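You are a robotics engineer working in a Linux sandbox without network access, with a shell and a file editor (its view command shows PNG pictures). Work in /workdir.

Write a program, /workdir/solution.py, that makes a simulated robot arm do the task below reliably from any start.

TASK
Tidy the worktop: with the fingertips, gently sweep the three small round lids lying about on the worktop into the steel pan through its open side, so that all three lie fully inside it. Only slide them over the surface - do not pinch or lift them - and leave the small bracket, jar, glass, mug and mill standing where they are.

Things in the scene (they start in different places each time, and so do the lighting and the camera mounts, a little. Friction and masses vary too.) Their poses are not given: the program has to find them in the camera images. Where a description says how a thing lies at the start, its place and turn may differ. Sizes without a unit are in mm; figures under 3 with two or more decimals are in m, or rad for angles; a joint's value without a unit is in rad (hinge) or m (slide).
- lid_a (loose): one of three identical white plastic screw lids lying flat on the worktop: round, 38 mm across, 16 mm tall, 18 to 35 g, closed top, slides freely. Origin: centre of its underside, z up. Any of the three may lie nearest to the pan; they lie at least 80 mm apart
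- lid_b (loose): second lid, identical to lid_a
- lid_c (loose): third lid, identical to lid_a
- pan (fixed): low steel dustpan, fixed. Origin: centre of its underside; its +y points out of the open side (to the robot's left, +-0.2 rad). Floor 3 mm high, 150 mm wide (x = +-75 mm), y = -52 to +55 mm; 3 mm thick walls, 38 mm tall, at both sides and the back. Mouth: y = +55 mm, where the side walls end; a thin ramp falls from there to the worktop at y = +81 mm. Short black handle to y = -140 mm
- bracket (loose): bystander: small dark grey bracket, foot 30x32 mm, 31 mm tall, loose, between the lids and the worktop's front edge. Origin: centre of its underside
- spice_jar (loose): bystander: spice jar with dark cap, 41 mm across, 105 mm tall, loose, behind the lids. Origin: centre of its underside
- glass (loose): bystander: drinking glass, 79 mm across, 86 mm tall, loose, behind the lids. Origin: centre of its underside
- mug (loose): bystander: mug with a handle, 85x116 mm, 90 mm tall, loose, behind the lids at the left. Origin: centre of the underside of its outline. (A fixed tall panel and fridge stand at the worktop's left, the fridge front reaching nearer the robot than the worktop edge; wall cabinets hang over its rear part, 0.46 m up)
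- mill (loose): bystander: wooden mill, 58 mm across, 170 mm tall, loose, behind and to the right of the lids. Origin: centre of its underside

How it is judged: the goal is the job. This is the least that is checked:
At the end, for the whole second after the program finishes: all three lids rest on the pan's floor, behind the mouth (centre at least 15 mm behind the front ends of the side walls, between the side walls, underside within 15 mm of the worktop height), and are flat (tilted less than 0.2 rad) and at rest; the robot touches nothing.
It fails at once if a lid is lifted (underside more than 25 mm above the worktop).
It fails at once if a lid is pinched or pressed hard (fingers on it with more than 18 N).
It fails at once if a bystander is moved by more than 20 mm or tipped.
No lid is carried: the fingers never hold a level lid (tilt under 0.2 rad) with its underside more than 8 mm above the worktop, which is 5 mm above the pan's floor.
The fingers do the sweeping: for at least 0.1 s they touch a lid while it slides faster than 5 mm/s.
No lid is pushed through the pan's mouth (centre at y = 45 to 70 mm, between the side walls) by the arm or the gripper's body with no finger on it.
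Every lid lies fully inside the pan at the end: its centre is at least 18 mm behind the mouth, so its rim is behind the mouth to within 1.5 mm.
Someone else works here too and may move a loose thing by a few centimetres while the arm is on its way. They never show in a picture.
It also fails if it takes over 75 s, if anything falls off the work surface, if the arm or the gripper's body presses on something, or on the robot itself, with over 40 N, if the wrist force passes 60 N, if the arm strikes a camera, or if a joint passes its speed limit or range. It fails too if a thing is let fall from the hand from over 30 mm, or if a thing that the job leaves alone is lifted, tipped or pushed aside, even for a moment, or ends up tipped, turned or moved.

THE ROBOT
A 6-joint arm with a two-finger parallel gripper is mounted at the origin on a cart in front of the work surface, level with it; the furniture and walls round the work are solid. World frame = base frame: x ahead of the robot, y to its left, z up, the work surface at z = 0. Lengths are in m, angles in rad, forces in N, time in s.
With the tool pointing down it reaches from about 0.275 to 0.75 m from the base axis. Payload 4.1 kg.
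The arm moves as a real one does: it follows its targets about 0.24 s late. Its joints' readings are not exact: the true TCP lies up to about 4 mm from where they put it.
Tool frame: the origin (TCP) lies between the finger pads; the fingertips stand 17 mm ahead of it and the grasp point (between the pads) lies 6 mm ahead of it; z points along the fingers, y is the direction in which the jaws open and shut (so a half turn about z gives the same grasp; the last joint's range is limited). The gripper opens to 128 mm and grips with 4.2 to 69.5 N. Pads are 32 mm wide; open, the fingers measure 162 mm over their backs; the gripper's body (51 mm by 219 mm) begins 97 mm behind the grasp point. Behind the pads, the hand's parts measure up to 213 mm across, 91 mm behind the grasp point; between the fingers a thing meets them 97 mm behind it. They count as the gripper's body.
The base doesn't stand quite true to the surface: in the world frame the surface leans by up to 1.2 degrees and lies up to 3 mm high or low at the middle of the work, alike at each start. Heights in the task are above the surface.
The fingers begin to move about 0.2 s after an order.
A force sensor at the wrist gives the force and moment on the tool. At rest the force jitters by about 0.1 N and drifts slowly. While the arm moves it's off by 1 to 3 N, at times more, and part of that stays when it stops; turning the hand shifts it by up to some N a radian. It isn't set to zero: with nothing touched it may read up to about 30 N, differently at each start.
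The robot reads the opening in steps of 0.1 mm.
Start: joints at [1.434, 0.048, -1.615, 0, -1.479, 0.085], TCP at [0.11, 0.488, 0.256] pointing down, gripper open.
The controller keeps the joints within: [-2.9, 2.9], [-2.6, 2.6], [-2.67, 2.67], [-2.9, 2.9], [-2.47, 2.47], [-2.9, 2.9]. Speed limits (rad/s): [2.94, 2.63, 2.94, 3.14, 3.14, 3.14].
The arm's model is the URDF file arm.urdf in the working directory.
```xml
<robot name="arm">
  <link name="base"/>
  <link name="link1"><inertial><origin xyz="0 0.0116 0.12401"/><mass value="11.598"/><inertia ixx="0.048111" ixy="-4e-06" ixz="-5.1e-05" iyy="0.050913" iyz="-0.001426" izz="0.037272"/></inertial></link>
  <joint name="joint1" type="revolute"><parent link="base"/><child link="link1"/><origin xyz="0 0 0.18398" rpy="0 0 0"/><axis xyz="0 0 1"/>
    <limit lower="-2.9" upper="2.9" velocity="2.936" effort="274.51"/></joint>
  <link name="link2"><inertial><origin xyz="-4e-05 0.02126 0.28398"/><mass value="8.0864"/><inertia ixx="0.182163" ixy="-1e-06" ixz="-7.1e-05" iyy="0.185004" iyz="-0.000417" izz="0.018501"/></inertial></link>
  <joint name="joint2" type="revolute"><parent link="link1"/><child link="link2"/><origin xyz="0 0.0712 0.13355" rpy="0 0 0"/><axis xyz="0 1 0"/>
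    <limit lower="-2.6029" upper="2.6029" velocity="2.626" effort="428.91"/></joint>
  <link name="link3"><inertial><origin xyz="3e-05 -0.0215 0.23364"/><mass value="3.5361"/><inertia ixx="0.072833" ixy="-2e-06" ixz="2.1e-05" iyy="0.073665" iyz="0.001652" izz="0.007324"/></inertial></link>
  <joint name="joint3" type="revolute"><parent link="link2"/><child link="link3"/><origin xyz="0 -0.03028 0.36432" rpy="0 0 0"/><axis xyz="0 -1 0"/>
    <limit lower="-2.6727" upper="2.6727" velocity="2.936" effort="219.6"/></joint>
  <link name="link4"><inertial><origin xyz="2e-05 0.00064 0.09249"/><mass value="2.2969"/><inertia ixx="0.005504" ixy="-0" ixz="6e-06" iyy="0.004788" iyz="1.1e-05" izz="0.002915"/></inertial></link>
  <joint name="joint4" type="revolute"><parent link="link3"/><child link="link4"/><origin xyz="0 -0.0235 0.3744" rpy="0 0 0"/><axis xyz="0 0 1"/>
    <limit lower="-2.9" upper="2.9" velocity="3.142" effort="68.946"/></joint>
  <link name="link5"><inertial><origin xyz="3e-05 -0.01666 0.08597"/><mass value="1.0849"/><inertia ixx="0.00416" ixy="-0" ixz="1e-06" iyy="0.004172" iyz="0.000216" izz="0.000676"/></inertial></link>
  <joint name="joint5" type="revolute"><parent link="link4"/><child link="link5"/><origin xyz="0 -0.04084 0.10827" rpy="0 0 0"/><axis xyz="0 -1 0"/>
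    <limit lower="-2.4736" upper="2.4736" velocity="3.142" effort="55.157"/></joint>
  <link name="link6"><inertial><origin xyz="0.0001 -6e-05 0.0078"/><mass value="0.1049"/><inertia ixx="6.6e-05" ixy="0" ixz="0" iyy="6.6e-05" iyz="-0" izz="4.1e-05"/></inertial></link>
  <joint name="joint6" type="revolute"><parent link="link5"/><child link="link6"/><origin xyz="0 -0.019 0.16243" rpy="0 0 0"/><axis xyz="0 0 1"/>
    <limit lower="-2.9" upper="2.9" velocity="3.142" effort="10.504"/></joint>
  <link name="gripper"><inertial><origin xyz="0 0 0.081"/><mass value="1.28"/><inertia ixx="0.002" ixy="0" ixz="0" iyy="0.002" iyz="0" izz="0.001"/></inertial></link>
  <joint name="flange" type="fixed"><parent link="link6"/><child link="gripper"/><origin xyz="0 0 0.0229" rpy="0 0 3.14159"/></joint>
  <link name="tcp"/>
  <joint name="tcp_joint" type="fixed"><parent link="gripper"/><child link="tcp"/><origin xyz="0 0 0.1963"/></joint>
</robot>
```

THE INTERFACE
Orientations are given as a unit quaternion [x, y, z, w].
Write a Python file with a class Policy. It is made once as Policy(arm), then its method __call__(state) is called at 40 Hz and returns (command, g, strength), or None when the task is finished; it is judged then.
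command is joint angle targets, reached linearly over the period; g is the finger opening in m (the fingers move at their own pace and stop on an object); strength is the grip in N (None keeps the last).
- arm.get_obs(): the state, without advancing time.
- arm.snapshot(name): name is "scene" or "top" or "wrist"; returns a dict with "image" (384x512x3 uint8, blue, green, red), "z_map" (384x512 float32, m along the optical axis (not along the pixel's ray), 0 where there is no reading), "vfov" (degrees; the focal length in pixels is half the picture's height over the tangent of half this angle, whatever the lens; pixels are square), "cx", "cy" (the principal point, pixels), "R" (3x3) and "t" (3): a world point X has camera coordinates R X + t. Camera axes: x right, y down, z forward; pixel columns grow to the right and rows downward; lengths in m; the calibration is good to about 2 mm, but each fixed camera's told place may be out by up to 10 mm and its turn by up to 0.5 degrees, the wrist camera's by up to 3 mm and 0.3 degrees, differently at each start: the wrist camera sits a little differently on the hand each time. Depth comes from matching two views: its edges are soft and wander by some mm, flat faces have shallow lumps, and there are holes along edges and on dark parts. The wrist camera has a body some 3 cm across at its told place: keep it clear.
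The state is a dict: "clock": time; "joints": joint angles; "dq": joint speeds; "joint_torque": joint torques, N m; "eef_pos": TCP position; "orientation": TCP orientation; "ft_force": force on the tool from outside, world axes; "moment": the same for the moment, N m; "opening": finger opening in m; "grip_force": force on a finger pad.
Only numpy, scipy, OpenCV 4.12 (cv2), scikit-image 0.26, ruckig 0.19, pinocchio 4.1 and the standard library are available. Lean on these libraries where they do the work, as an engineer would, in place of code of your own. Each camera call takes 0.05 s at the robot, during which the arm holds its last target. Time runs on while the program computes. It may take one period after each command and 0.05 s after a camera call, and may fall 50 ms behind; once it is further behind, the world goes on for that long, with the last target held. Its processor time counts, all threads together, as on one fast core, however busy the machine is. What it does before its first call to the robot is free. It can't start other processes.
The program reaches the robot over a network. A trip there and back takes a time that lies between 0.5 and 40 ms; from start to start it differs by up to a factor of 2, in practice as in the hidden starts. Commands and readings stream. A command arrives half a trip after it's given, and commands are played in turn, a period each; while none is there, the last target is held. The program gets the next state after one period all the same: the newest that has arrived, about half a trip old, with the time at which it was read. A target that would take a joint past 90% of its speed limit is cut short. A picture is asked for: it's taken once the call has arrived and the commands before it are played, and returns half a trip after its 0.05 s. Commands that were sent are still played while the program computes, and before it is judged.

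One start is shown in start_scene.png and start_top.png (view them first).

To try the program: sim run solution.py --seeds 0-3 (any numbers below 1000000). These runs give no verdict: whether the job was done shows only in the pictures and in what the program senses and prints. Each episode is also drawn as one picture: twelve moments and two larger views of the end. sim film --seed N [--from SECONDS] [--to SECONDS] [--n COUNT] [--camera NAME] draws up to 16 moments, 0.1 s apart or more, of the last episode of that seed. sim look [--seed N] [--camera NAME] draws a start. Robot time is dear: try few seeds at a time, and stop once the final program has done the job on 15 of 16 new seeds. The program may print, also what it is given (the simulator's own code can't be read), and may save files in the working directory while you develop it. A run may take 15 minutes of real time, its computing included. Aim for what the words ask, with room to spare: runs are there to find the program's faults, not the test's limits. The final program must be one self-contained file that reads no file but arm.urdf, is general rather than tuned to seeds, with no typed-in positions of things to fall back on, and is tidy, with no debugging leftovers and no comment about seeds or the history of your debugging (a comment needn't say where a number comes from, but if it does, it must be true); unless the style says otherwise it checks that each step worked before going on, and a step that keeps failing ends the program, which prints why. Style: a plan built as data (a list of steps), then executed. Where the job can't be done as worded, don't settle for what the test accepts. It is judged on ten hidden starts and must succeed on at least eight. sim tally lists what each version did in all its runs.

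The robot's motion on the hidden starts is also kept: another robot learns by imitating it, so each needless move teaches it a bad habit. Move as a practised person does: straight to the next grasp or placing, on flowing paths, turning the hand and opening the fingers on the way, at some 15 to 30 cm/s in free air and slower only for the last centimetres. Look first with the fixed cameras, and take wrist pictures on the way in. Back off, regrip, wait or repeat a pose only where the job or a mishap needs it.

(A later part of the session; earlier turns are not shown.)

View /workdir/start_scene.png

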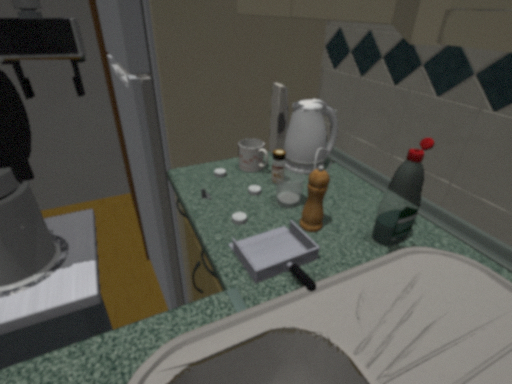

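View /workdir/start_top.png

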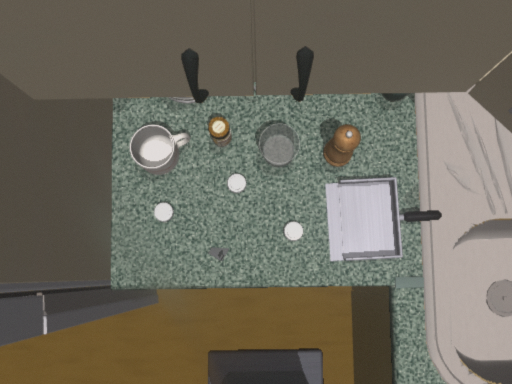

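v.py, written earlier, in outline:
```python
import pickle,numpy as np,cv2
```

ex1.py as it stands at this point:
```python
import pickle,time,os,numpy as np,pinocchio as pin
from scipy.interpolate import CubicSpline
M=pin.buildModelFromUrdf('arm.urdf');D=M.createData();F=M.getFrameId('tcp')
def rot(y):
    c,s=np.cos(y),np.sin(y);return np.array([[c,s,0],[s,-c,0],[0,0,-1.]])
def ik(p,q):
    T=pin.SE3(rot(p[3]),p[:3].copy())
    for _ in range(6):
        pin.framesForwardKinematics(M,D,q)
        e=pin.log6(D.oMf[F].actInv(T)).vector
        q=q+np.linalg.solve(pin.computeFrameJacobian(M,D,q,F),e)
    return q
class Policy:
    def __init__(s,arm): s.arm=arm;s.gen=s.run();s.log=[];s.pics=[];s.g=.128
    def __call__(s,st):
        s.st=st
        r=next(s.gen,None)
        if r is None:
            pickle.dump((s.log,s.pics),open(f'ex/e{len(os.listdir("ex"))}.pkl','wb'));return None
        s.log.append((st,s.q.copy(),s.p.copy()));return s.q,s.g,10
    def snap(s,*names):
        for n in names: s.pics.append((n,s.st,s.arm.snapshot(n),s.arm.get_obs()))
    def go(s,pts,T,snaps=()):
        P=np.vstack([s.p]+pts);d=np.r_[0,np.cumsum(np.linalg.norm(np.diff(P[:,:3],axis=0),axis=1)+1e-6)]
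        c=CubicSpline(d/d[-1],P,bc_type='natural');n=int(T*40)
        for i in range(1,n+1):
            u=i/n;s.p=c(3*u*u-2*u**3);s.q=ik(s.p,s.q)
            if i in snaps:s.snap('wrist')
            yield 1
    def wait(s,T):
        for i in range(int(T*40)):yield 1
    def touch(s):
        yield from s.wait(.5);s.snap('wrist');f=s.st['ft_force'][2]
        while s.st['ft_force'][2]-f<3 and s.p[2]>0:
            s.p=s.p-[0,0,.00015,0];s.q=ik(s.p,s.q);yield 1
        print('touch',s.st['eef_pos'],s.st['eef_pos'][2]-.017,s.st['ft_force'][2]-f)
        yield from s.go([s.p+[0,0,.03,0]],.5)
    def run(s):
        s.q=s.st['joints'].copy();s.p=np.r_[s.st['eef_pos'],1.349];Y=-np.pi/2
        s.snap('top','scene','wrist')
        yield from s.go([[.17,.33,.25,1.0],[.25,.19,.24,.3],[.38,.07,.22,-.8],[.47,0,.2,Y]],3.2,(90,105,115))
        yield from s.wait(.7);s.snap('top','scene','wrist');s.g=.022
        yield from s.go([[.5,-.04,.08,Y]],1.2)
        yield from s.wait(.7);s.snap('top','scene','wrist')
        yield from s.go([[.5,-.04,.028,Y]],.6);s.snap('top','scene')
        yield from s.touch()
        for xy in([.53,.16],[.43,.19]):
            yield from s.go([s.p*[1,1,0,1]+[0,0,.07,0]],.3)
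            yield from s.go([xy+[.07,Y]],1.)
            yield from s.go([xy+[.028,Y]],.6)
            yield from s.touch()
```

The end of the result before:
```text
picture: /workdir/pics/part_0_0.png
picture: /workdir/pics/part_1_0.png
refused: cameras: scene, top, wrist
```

```bash
cd /workdir; sed -i 's/for xy in(\[.53,.16\],\[.43,.19\])/for xy in([.52,.13],)/' ex1.py; sim run ex1.py --seeds 0; cat > v2.py <<'E'
import pickle,numpy as np,cv2,sys
from v import cloud
np.set_printoptions(precision=4,suppress=True,linewidth=160)
log,pics=pickle.load(open('ex/e0.pkl','rb'))
rows=[]
for n,st,c,st2 in pics:
    if n!='wrist':continue
    from scipy.spatial.transform import Rotation as Ro
    out=[]
    for s in(st,st2):
        R=Ro.from_quat(s['orientation']).as_matrix();out+=[round(s['clock'],3),R.T@(-c['R'].T@c['t']-s['eef_pos'])]
    print(*out)
    W=cloud(c);h=cv2.applyColorMap(np.clip((W[...,2]+.01)/.05*255,0,255).astype('u1'),cv2.COLORMAP_JET);h[c['z_map']==0]=0
    rows.append(np.hstack([c['image'],h]))
    m=(c['z_map']>0)&(abs(W[...,2])<.008)&(W[...,0]>.41)
    if m.sum()>1000:
        P=W[m];A=np.c_[P[:,0]-.5,P[:,1],np.ones(len(P))];w=np.ones(len(P),bool)
        for i in range(5):
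            k=np.linalg.lstsq(A[w],P[w,2],rcond=None)[0];r=A@k-P[:,2];w=abs(r)<2.5*r[w].std()
        print('   plane',k,r[w].std(),'under tcp',k@[st['eef_pos'][0]-.5,st['eef_pos'][1],1])
print(len(rows))
cv2.imwrite('m.png',np.vstack([np.hstack(rows[i:i+2]) for i in range(0,8,2)]))
t=np.array([l[0]['clock'] for l in log]);q=np.array([l[0]['joints'] for l in log]);qc=np.array([l[1] for l in log])
for i in list(range(0,24,2))+list(range(84,150,2)):print(round(t[i],3),q[i,[0,5]],qc[i,[0,5]],log[i][0]['dq'][[0,5]])
E
python3 v2.py
```

View /workdir/m.png

```text
seed 0: ran (17.65 s, 0.15 s of it while the program computed)
  peaks (forces smoothed over 0.04 s; joint_speed as a share of its limit): {'wrist_N': 18.24, 'joint_speed': 0.31}
  printed:
    touch [ 0.50001604 -0.04009579  0.0151348 ] -0.0018652019406226305 5.430550514781598
    touch [0.52002977 0.12997939 0.01322036] -0.0037796410092620115 7.884019286783503
seed 0 drawn, picture: /workdir/pics/film_8_0.png
1 run
0.0 [ 0.0708  0.0205 -0.1755] 0.158 [ 0.0708  0.0205 -0.1755]
2.383 [ 0.0708  0.0205 -0.1755] 2.433 [ 0.0598  0.0096 -0.1771]
   plane [ 0.0037 -0.0114 -0.0035] 0.0008131329132572661 under tcp -0.00560796283824321
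2.808 [ 0.0708  0.0205 -0.1755] 2.858 [ 0.062   0.0185 -0.1771]
   plane [ 0.0061 -0.0119 -0.0032] 0.0008045286908964626 under tcp -0.004605370885220004
3.108 [ 0.0708  0.0205 -0.1755] 3.158 [ 0.0658  0.021  -0.1765]
   plane [ 0.0061 -0.013  -0.0031] 0.0008036606388741314 under tcp -0.003922984123451903
4.208 [ 0.0708  0.0204 -0.1754] 4.367 [ 0.0707  0.0205 -0.1755]
   plane [ 0.0053 -0.0152 -0.0031] 0.0008709832146075339 under tcp -0.0032159964349880573
6.267 [ 0.0708  0.0205 -0.1753] 6.417 [ 0.0707  0.0205 -0.1755]
   plane [ 0.0027 -0.0222 -0.0033] 0.0010210630175021143 under tcp -0.002398295630432293
7.617 [ 0.0708  0.0205 -0.1755] 7.675 [ 0.0708  0.0204 -0.1756]
   plane [ 0.0035 -0.023  -0.0034] 0.0009086631787338913 under tcp -0.0024911005848824216
12.95 [ 0.0708  0.0205 -0.1755] 13.0 [ 0.0707  0.0204 -0.1756]
   plane [ 0.007  -0.0144 -0.0026] 0.0006385587485117883 under tcp -0.004300708441070388
8
0.0 [1.4339 0.0849] [1.4338 0.085 ] [ 0.0006 -0.0002]
0.208 [1.4339 0.0849] [1.433  0.0856] [ 0.0004 -0.0007]
0.258 [1.4339 0.0849] [1.4314 0.0868] [0.0005 0.0005]
0.308 [1.4339 0.0849] [1.4289 0.0884] [-0.0014 -0.0002]
0.358 [1.4338 0.0849] [1.4257 0.0906] [-0.0055  0.0062]
0.408 [1.4333 0.0857] [1.4216 0.0932] [-0.0168  0.0155]
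0.458 [1.4322 0.0867] [1.4168 0.0963] [-0.0303  0.0232]
0.508 [1.4302 0.0881] [1.4111 0.0997] [-0.047   0.0331]
0.558 [1.4274 0.0899] [1.4046 0.1035] [-0.064   0.0395]
0.608 [1.4239 0.0921] [1.3972 0.1077] [-0.0791  0.0468]
0.658 [1.4196 0.0947] [1.3889 0.1122] [-0.0934  0.0554]
0.708 [1.4145 0.0977] [1.3796 0.1171] [-0.1105  0.0638]
2.258 [0.5967 0.6545] [0.4031 0.8877] [-0.8403  0.8557]
2.308 [0.5555 0.6984] [0.3715 0.94  ] [-0.8066  0.8958]
2.358 [0.516  0.7443] [0.3421 0.9928] [-0.7714  0.9314]
2.458 [0.4428 0.8401] [0.3147 1.0456] [-0.6813  0.9289]
2.508 [0.4113 0.8829] [0.2893 1.0982] [-0.5758  0.8065]
2.558 [0.3846 0.9237] [0.2658 1.1502] [-0.5021  0.8268]
2.608 [0.3603 0.966 ] [0.244  1.2011] [-0.4747  0.8657]
2.658 [0.3368 1.0104] [0.224  1.2507] [-0.4692  0.9045]
2.708 [0.3135 1.0567] [0.2055 1.2987] [-0.4644  0.936 ]
2.758 [0.2905 1.1041] [0.1887 1.3449] [-0.4534  0.9544]
2.808 [0.2684 1.1521] [0.1733 1.3889] [-0.4319  0.9577]
2.908 [0.2279 1.2444] [0.1593 1.4304] [-0.3582  0.8054]
2.958 [0.2115 1.2827] [0.1467 1.4693] [-0.2991  0.7472]
3.008 [0.1974 1.3199] [0.1355 1.5052] [-0.2684  0.7373]
3.058 [0.1844 1.3569] [0.1255 1.538 ] [-0.2552  0.7388]
3.108 [0.1718 1.3938] [0.1168 1.5673] [-0.2497  0.7286]
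3.208 [0.1483 1.463 ] [0.1094 1.5931] [-0.2098  0.5952]
3.258 [0.1387 1.491 ] [0.1031 1.615 ] [-0.1762  0.5387]
3.308 [0.1305 1.5173] [0.0981 1.6329] [-0.1557  0.5111]
3.358 [0.1231 1.5422] [0.0944 1.6466] [-0.1437  0.4846]
3.408 [0.1162 1.5656] [0.0918 1.6559] [-0.1307  0.4482]
3.458 [0.1099 1.5869] [0.0905 1.6606] [-0.1179  0.3999]
3.508 [0.1044 1.6055] [0.0904 1.6612] [-0.101   0.3425]
3.558 [0.0998 1.621 ] [0.0904 1.6612] [-0.0817  0.2751]
3.608 [0.0963 1.633 ] [0.0904 1.6612] [-0.0567  0.2063]
3.658 [0.094  1.6418] [0.0904 1.6612] [-0.0365  0.148 ]
3.708 [0.0927 1.6481] [0.0904 1.6612] [-0.0187  0.1037]
3.758 [0.092  1.6524] [0.0904 1.6612] [-0.0077  0.0711]
3.808 [0.0916 1.6553] [0.0904 1.6612] [-0.0041  0.0496]
3.858 [0.0915 1.6573] [0.0904 1.6612] [-0.0033  0.0321]
3.908 [0.0914 1.6586] [0.0904 1.6612] [-0.0026  0.0219]
3.958 [0.0913 1.6595] [0.0904 1.6612] [-0.0018  0.0156]
4.008 [0.0912 1.6601] [0.0904 1.6612] [-0.0025  0.0078]
```

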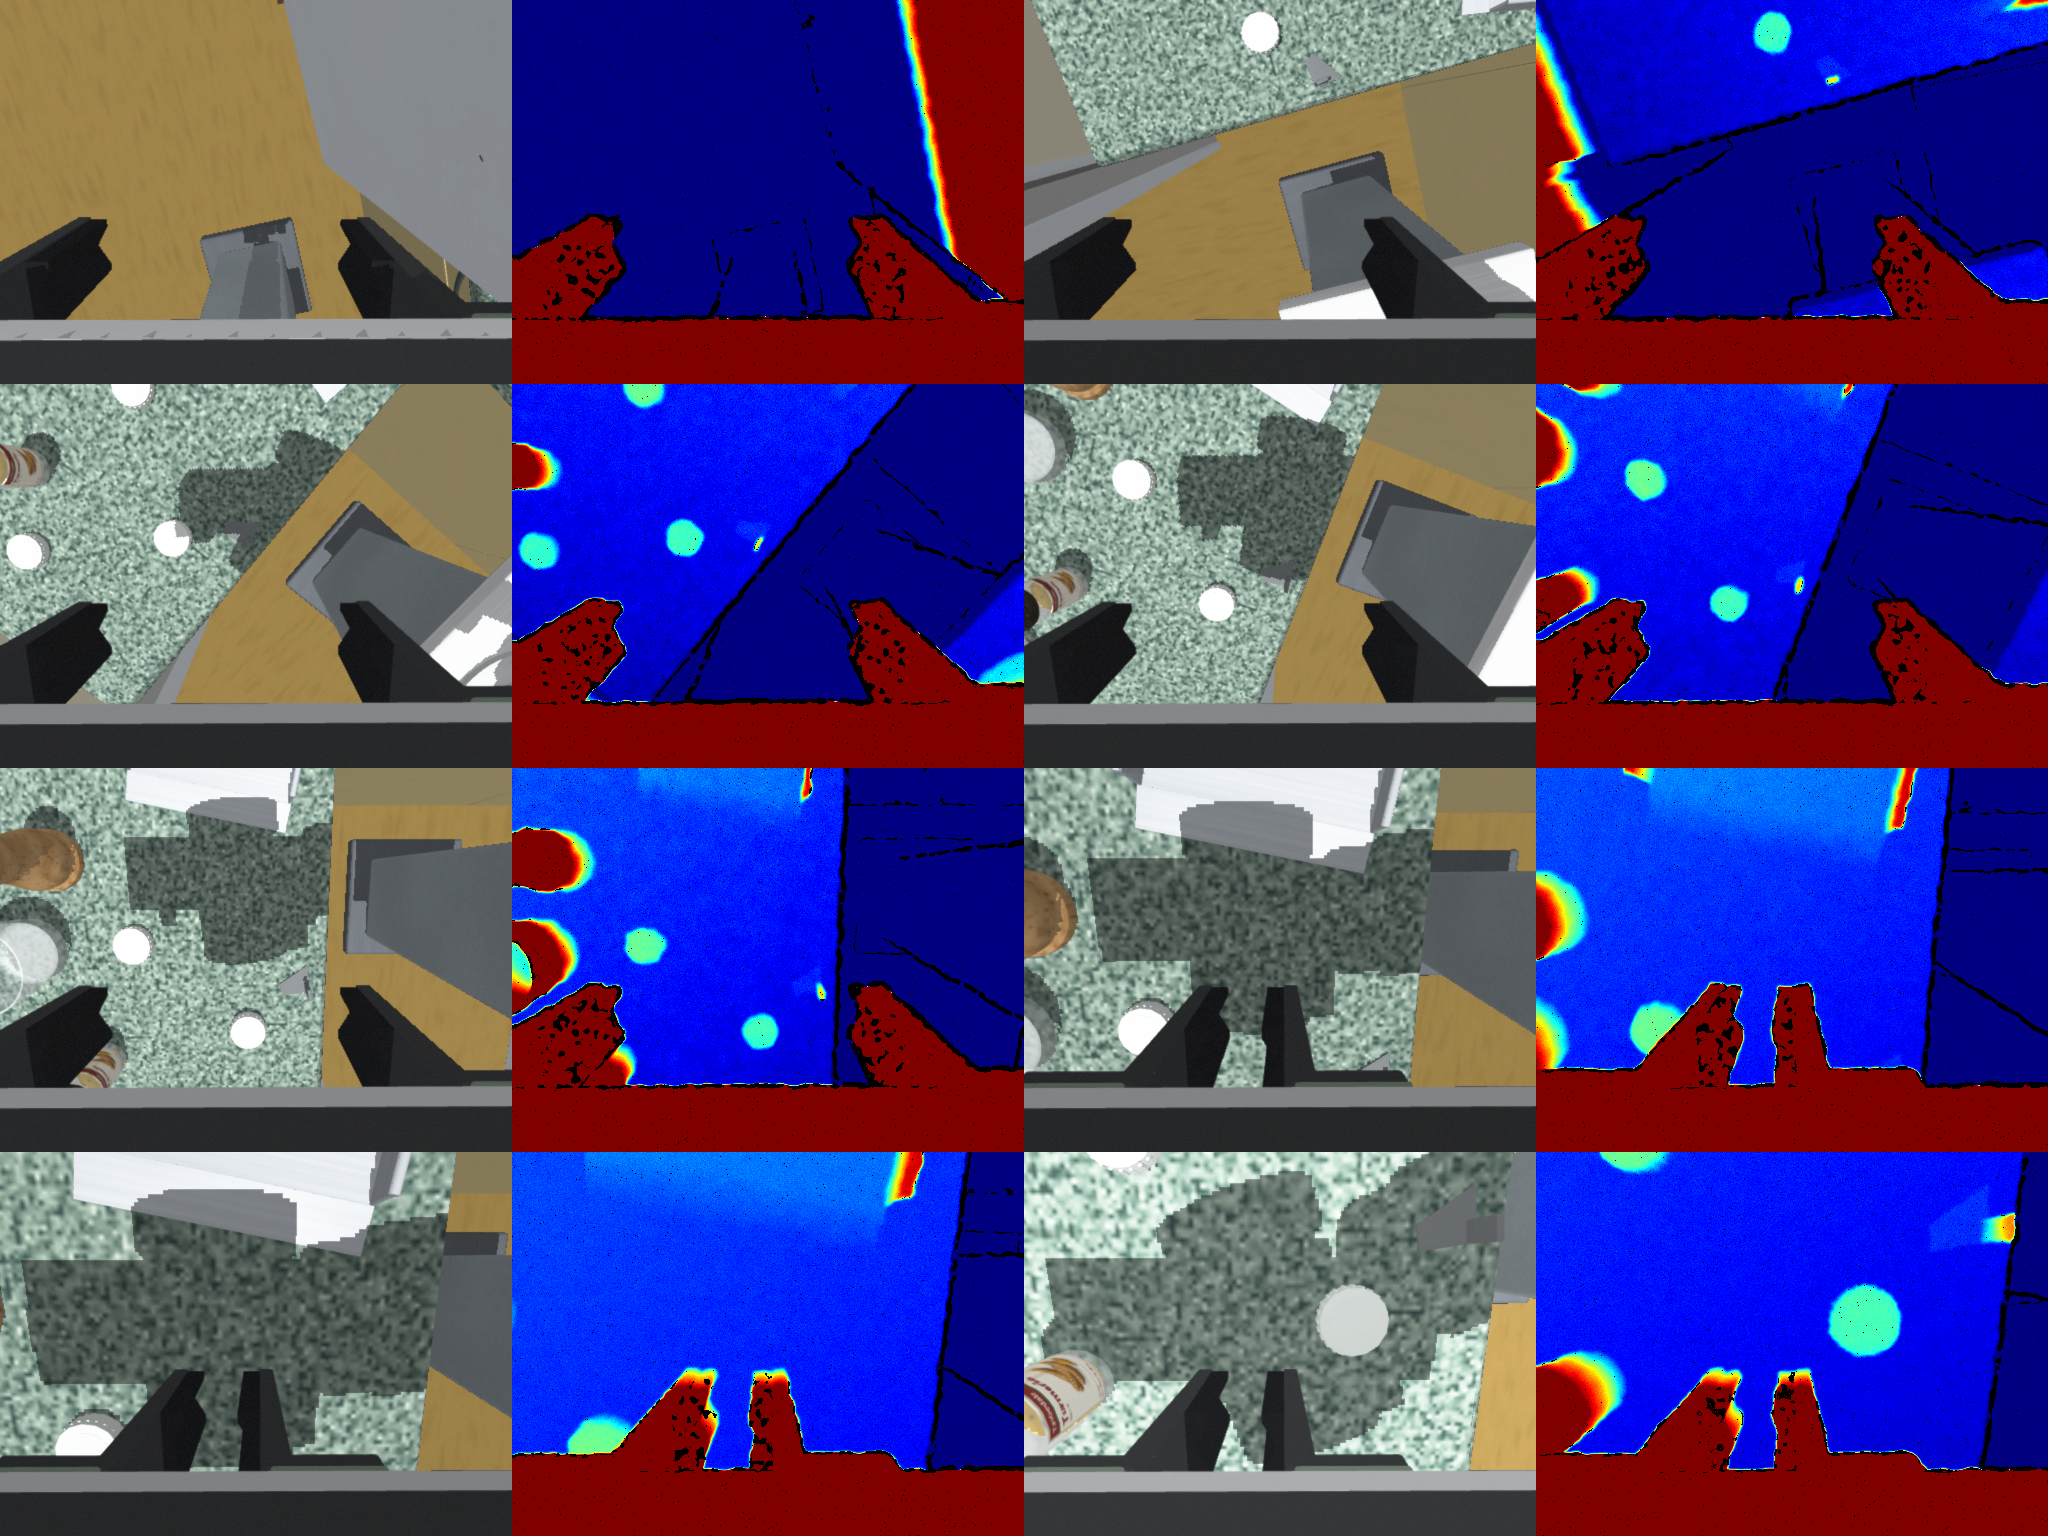

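```bash
cd /workdir; cat > v3.py <<'E'
import pickle,numpy as np,cv2,sys,pinocchio as pin
from v import cloud
from scipy.spatial.transform import Rotation as Ro
log,pics=pickle.load(open('ex/e0.pkl','rb'))
M=pin.buildModelFromUrdf('arm.urdf');D=M.createData()
def plot(P,i,j,ci,cj,span,step,cols):
    im=np.zeros((600,600,3),'u1');s=600/span
    for a in np.arange(-20,21)*step:
        r=int((a-ci)*s+300);cv2.line(im,(r,0),(r,600),(60,60,60));cv2.putText(im,f'{a*1000:.0f}',(r,10),0,.35,(255,255,255))
        r=int((a-cj)*s+300);cv2.line(im,(0,r),(600,r),(60,60,60));cv2.putText(im,f'{a*1000:.0f}',(0,r),0,.35,(255,255,255))
    u=((P[:,i]-ci)*s+300).astype(int);v=((P[:,j]-cj)*s+300).astype(int);ok=(u>=0)&(u<600)&(v>=0)&(v<600)
    im[v[ok],u[ok]]=cols[ok];return im
PP=[];CC=[];WW=[];WC=[]
for k,(n,st,c,st2) in enumerate(pics):
    print(k,n,st['clock'],st['opening'])
    R=Ro.from_quat(st['orientation']).as_matrix();W=cloud(c)[c['z_map']>0]
    if n=='wrist' and 6<st['clock']<7:
        P=(W-st['eef_pos'])@R;P=P[P[:,2]<.04];PP.append(P);CC.append(np.tile([0,255,255],(len(P),1)))
    if n!='wrist' and st['clock']>4:
        pin.forwardKinematics(M,D,st['joints']);T=D.oMi[5]
        P=(W-T.translation)@T.rotation;P=P[(np.linalg.norm(P,axis=1)<.42)&(W[:,2]>.05)&(W[:,0]<.62)&(W[:,1]<.28)]
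        WW.append(P);WC.append(np.tile([0,255,255] if n=='top' else [255,100,0],(len(P),1)))
P=np.vstack(PP);C=np.vstack(CC);W=np.vstack(WW);WC=np.vstack(WC)
a=np.hstack([plot(P,1,2,0,-.05,.2,.01,C),plot(P,0,2,0,-.05,.2,.01,C),cv2.resize(pics[11][2]['image'][190:340,140:290] if pics[11][0]=='wrist' else pics[11][2]['image'],(600,600))])
b=np.hstack([plot(W,1,2,0,.15,.6,.05,WC),plot(W,0,2,0,.15,.6,.05,WC),plot(W[W[:,2]<.1],0,1,0,0,.6,.05,WC[W[:,2]<.1])])
cv2.imwrite('m.png',np.vstack([a,b]))
cv2.imwrite('m2.png',np.vstack([np.hstack([cv2.resize(pics[k][2]['image'],None,fx=1.7,fy=1.7) for k in ks]) for ks in((6,7),(12,13))]))
E
python3 v3.py
```

View /workdir/m.png

View /workdir/m2.png

```text
0 top 0.0 0.128502
1 scene 0.0 0.128502
2 wrist 0.0 0.128502
3 wrist 2.3833 0.12803
4 wrist 2.8083 0.12803
5 wrist 3.1083 0.12803
6 top 4.2083 0.12803
7 scene 4.2083 0.12803
8 wrist 4.2083 0.12803
9 top 6.2667 0.021948
10 scene 6.2667 0.021948
11 wrist 6.2667 0.021948
12 top 7.0167 0.021948
13 scene 7.0167 0.021948
14 wrist 7.6167 0.021948
15 wrist 12.95 0.021948
```

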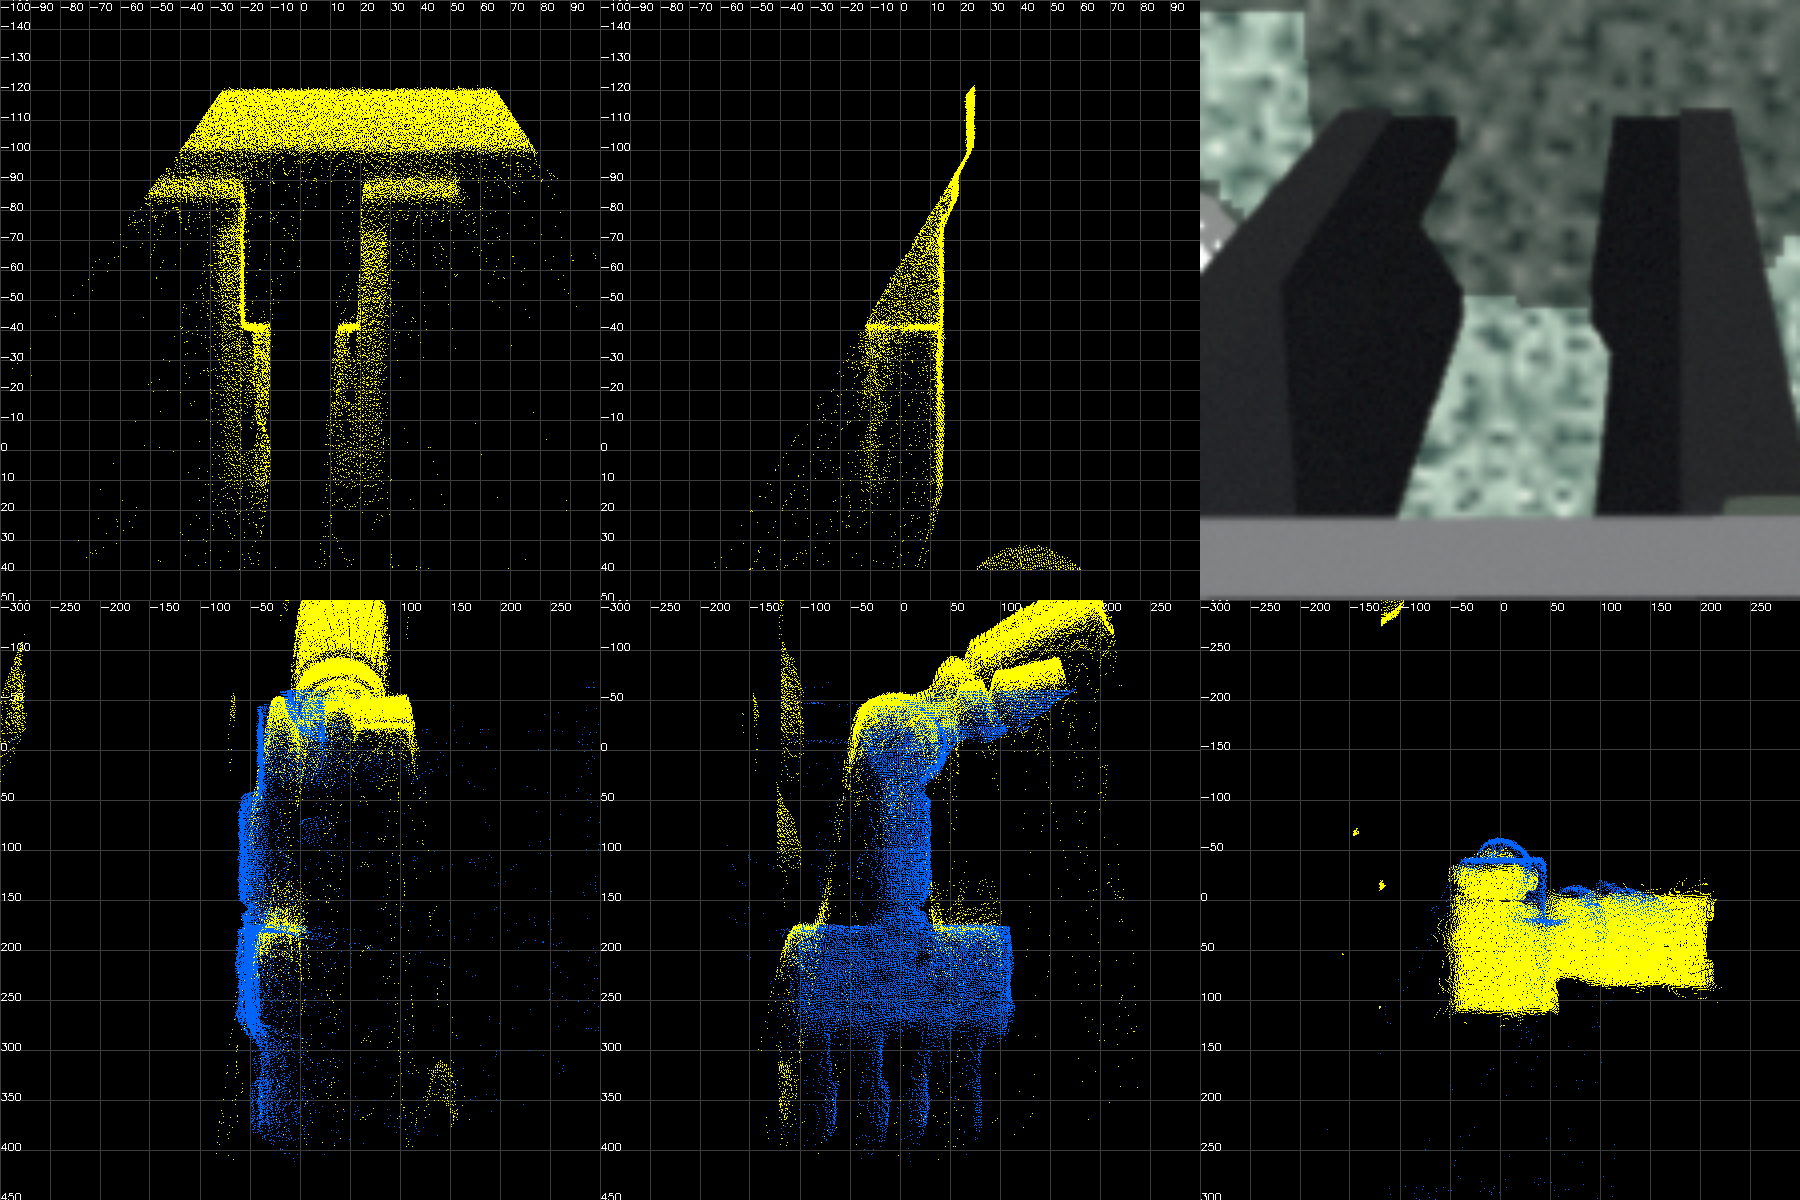

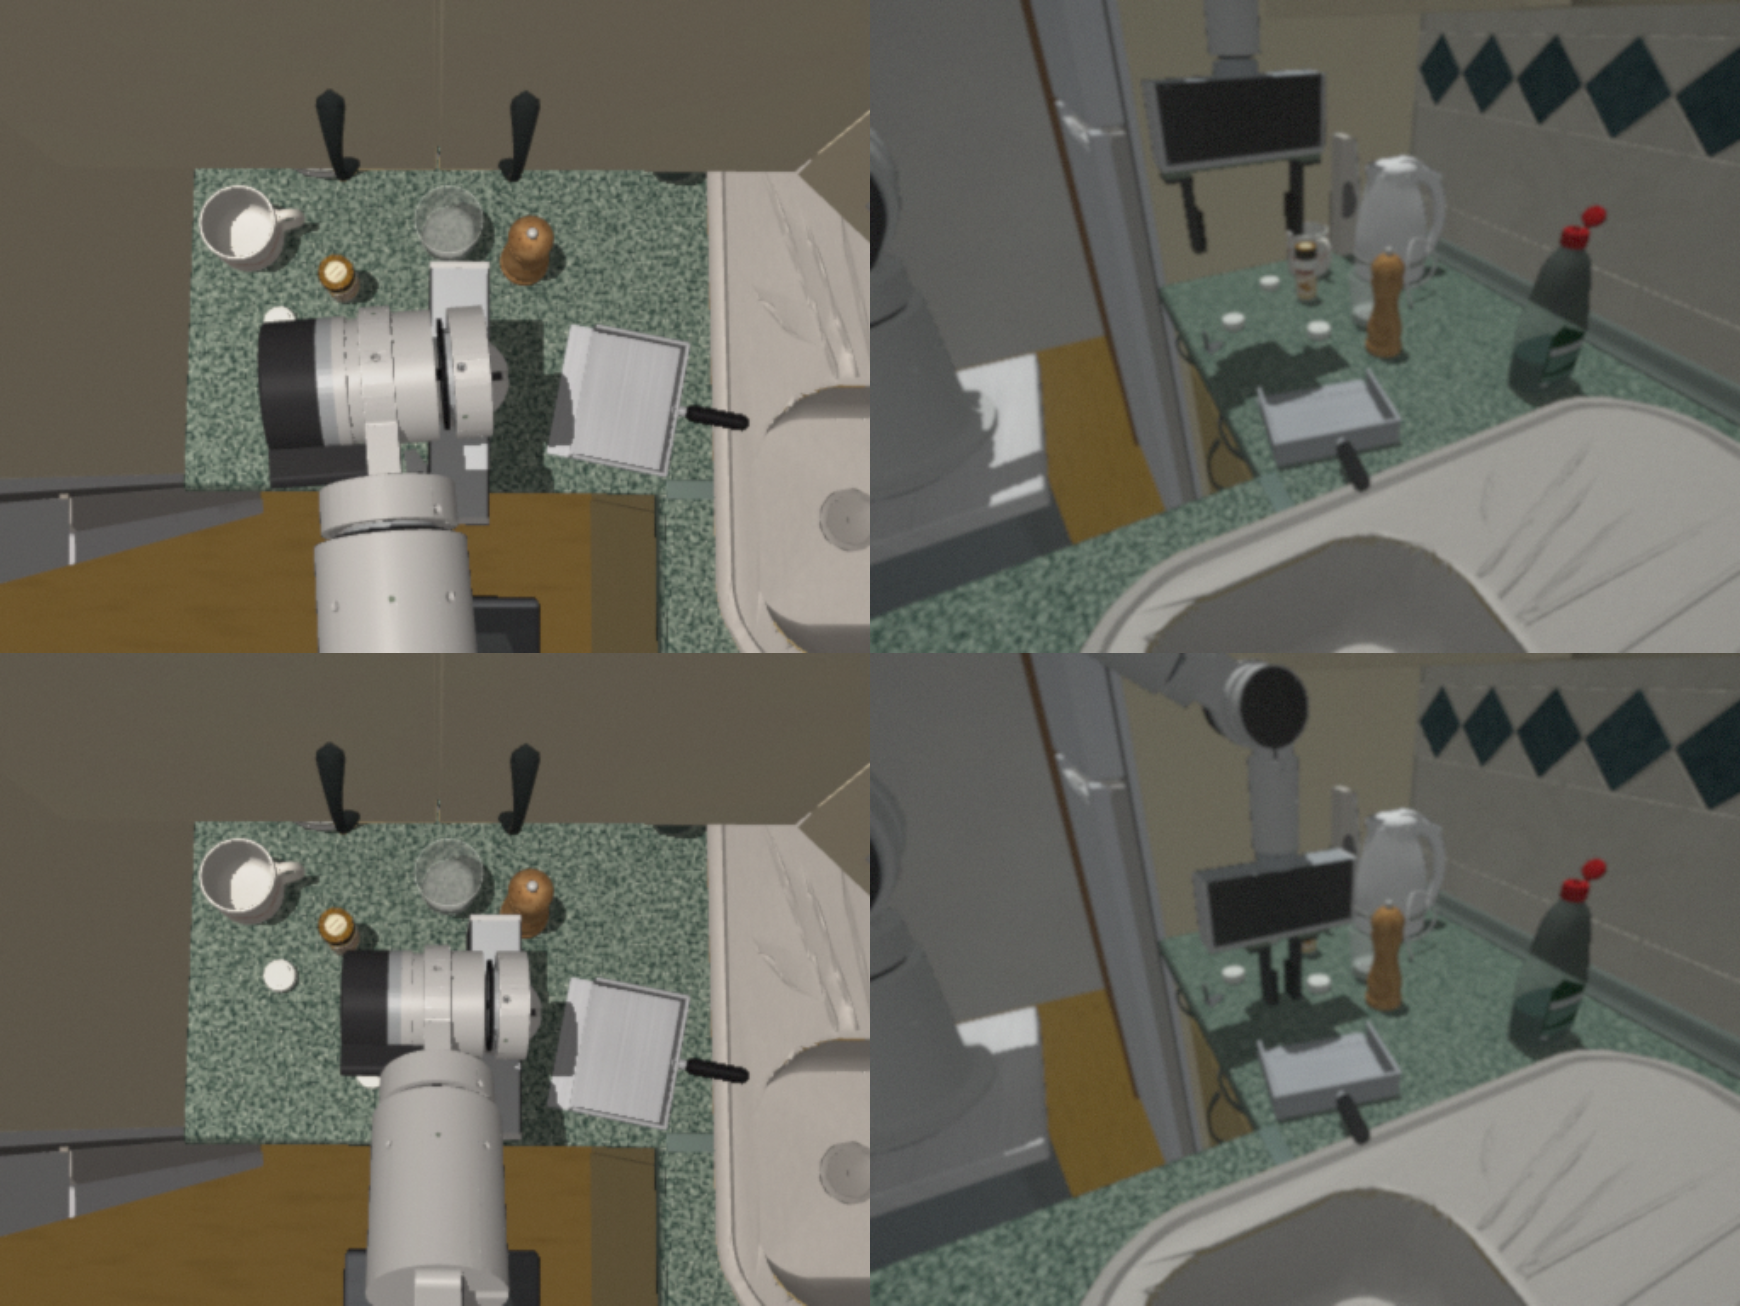

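```bash
cd /workdir; cat > v4.py <<'E'
import pickle,numpy as np,cv2
from v import cloud
from scipy.spatial.transform import Rotation as Ro
np.set_printoptions(precision=2,suppress=True,linewidth=160)
def feat(c,st):
    R=Ro.from_quat(st['orientation']).as_matrix();W=cloud(c)[c['z_map']>0]
    P=(W-st['eef_pos'])@R*1000;x,y,z=P.T;g=st['opening']*500
    body=(z<-105)&(z>-118)&(abs(x-25)<8)
    top=(abs(z+41)<6)&(abs(x)<8)&(abs(abs(y)-g-4)<3)
    fr=(z>-65)&(z<0)&(abs(x-16)<6)&(abs(abs(y)-g-12)<3)
    s=[(z>-70)&(z<-50)&(abs(x-3)<8)&(abs(sg*y-g-8)<6) for sg in(1,-1)]
    print(np.array([np.median(x[body]),np.median(x[fr]),np.median(z[top&(y>0)]),np.median(z[top&(y<0)]),np.median(y[s[0]])-g,np.median(y[s[1]])+g]),body.sum(),top.sum(),s[0].sum(),s[1].sum(),R.T@(-c['R'].T@c['t']-st['eef_pos'])*1000)
rows=[]
for k in range(6):
    d=pickle.load(open(f'data/s{k}.pkl','rb'));feat(d['wrist'],d['st'])
    im=cv2.GaussianBlur(d['top']['image'].astype('f4'),(0,0),1.2)+3
    g=np.log(im[...,1]/im[...,2]);m=np.median(g[180:270,130:320])
    rows.append(np.clip((m-g)/.3*255,0,255).astype('u1'))
    W=cloud(d['top'])[d['top']['z_map']>0];x,y,z=W.T
    print('    wall',np.median(y[(z>.1)&(z<.4)&(y>.25)&(x>.45)&(x<.6)]).round(3),'cab',np.median(x[(z>.5)&(abs(y)<.2)&(x>.5)]).round(3),'green',m)
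log,pics=pickle.load(open('ex/e0.pkl','rb'))
for n,st,c,_ in pics:
    if n=='wrist':feat(c,st)
cv2.imwrite('m.png',np.vstack([np.hstack(rows[:3]),np.hstack(rows[3:])]))
E
python3 v4.py 2>/dev/null
```

View /workdir/m.png

```text
[ 23.39  13.66 -39.96 -41.01   9.2   -8.32] 21626 915 803 584 [  70.75   20.48 -175.5 ]
    wall 0.318 cab 0.646 green 0.11043256
[ 25.23  15.4  -40.94 -41.01   8.36  -9.11] 20979 803 572 460 [  70.75   20.48 -175.5 ]
    wall 0.312 cab 0.641 green 0.10788684
[ 23.86  14.02 -40.79 -39.72   6.15 -11.45] 21423 860 637 260 [  70.75   20.48 -175.5 ]
    wall 0.328 cab 0.635 green 0.09388067
[ 23.04  13.54 -40.22 -39.94   8.15  -8.22] 21818 1009 741 479 [  70.75   20.48 -175.5 ]
    wall 0.321 cab 0.646 green 0.10508292
[ 26.06  16.41 -38.52 -38.5    7.91  -8.67] 20711 742 310 281 [  70.75   20.48 -175.5 ]
    wall 0.321 cab 0.635 green 0.116678976
[ 27.41  17.77 -39.21 -39.23   8.85  -8.14] 20320 668 290 249 [  70.75   20.48 -175.5 ]
    wall 0.32 cab 0.642 green 0.09337106
[ 23.39  13.66 -39.96 -41.01   9.2   -8.32] 21626 915 803 584 [  70.75   20.48 -175.5 ]
[ 23.4   13.68 -40.35 -40.91   9.13  -8.5 ] 21427 997 838 608 [  70.75   20.48 -175.5 ]
[ 23.4   13.66 -40.34 -40.91   9.07  -8.51] 21601 1026 810 629 [  70.75   20.48 -175.5 ]
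[ 23.4   13.62 -40.13 -40.77   9.11  -8.48] 21532 923 796 636 [  70.75   20.48 -175.5 ]
[ 23.45  13.66 -40.2  -40.62   9.15  -8.42] 21493 1027 780 596 [  70.81   20.43 -175.38]
[ 23.45  13.76 -40.49 -40.65   8.99  -8.2 ] 21611 705 60 570 [  70.8    20.51 -175.31]
[ 23.41  13.73 -40.69 -40.93   8.94  -8.33] 21606 697 48 570 [  70.75   20.48 -175.5 ]
[ 23.4   13.75 -40.77 -40.86   8.93  -8.34] 21624 783 64 595 [  70.75   20.48 -175.5 ]
```

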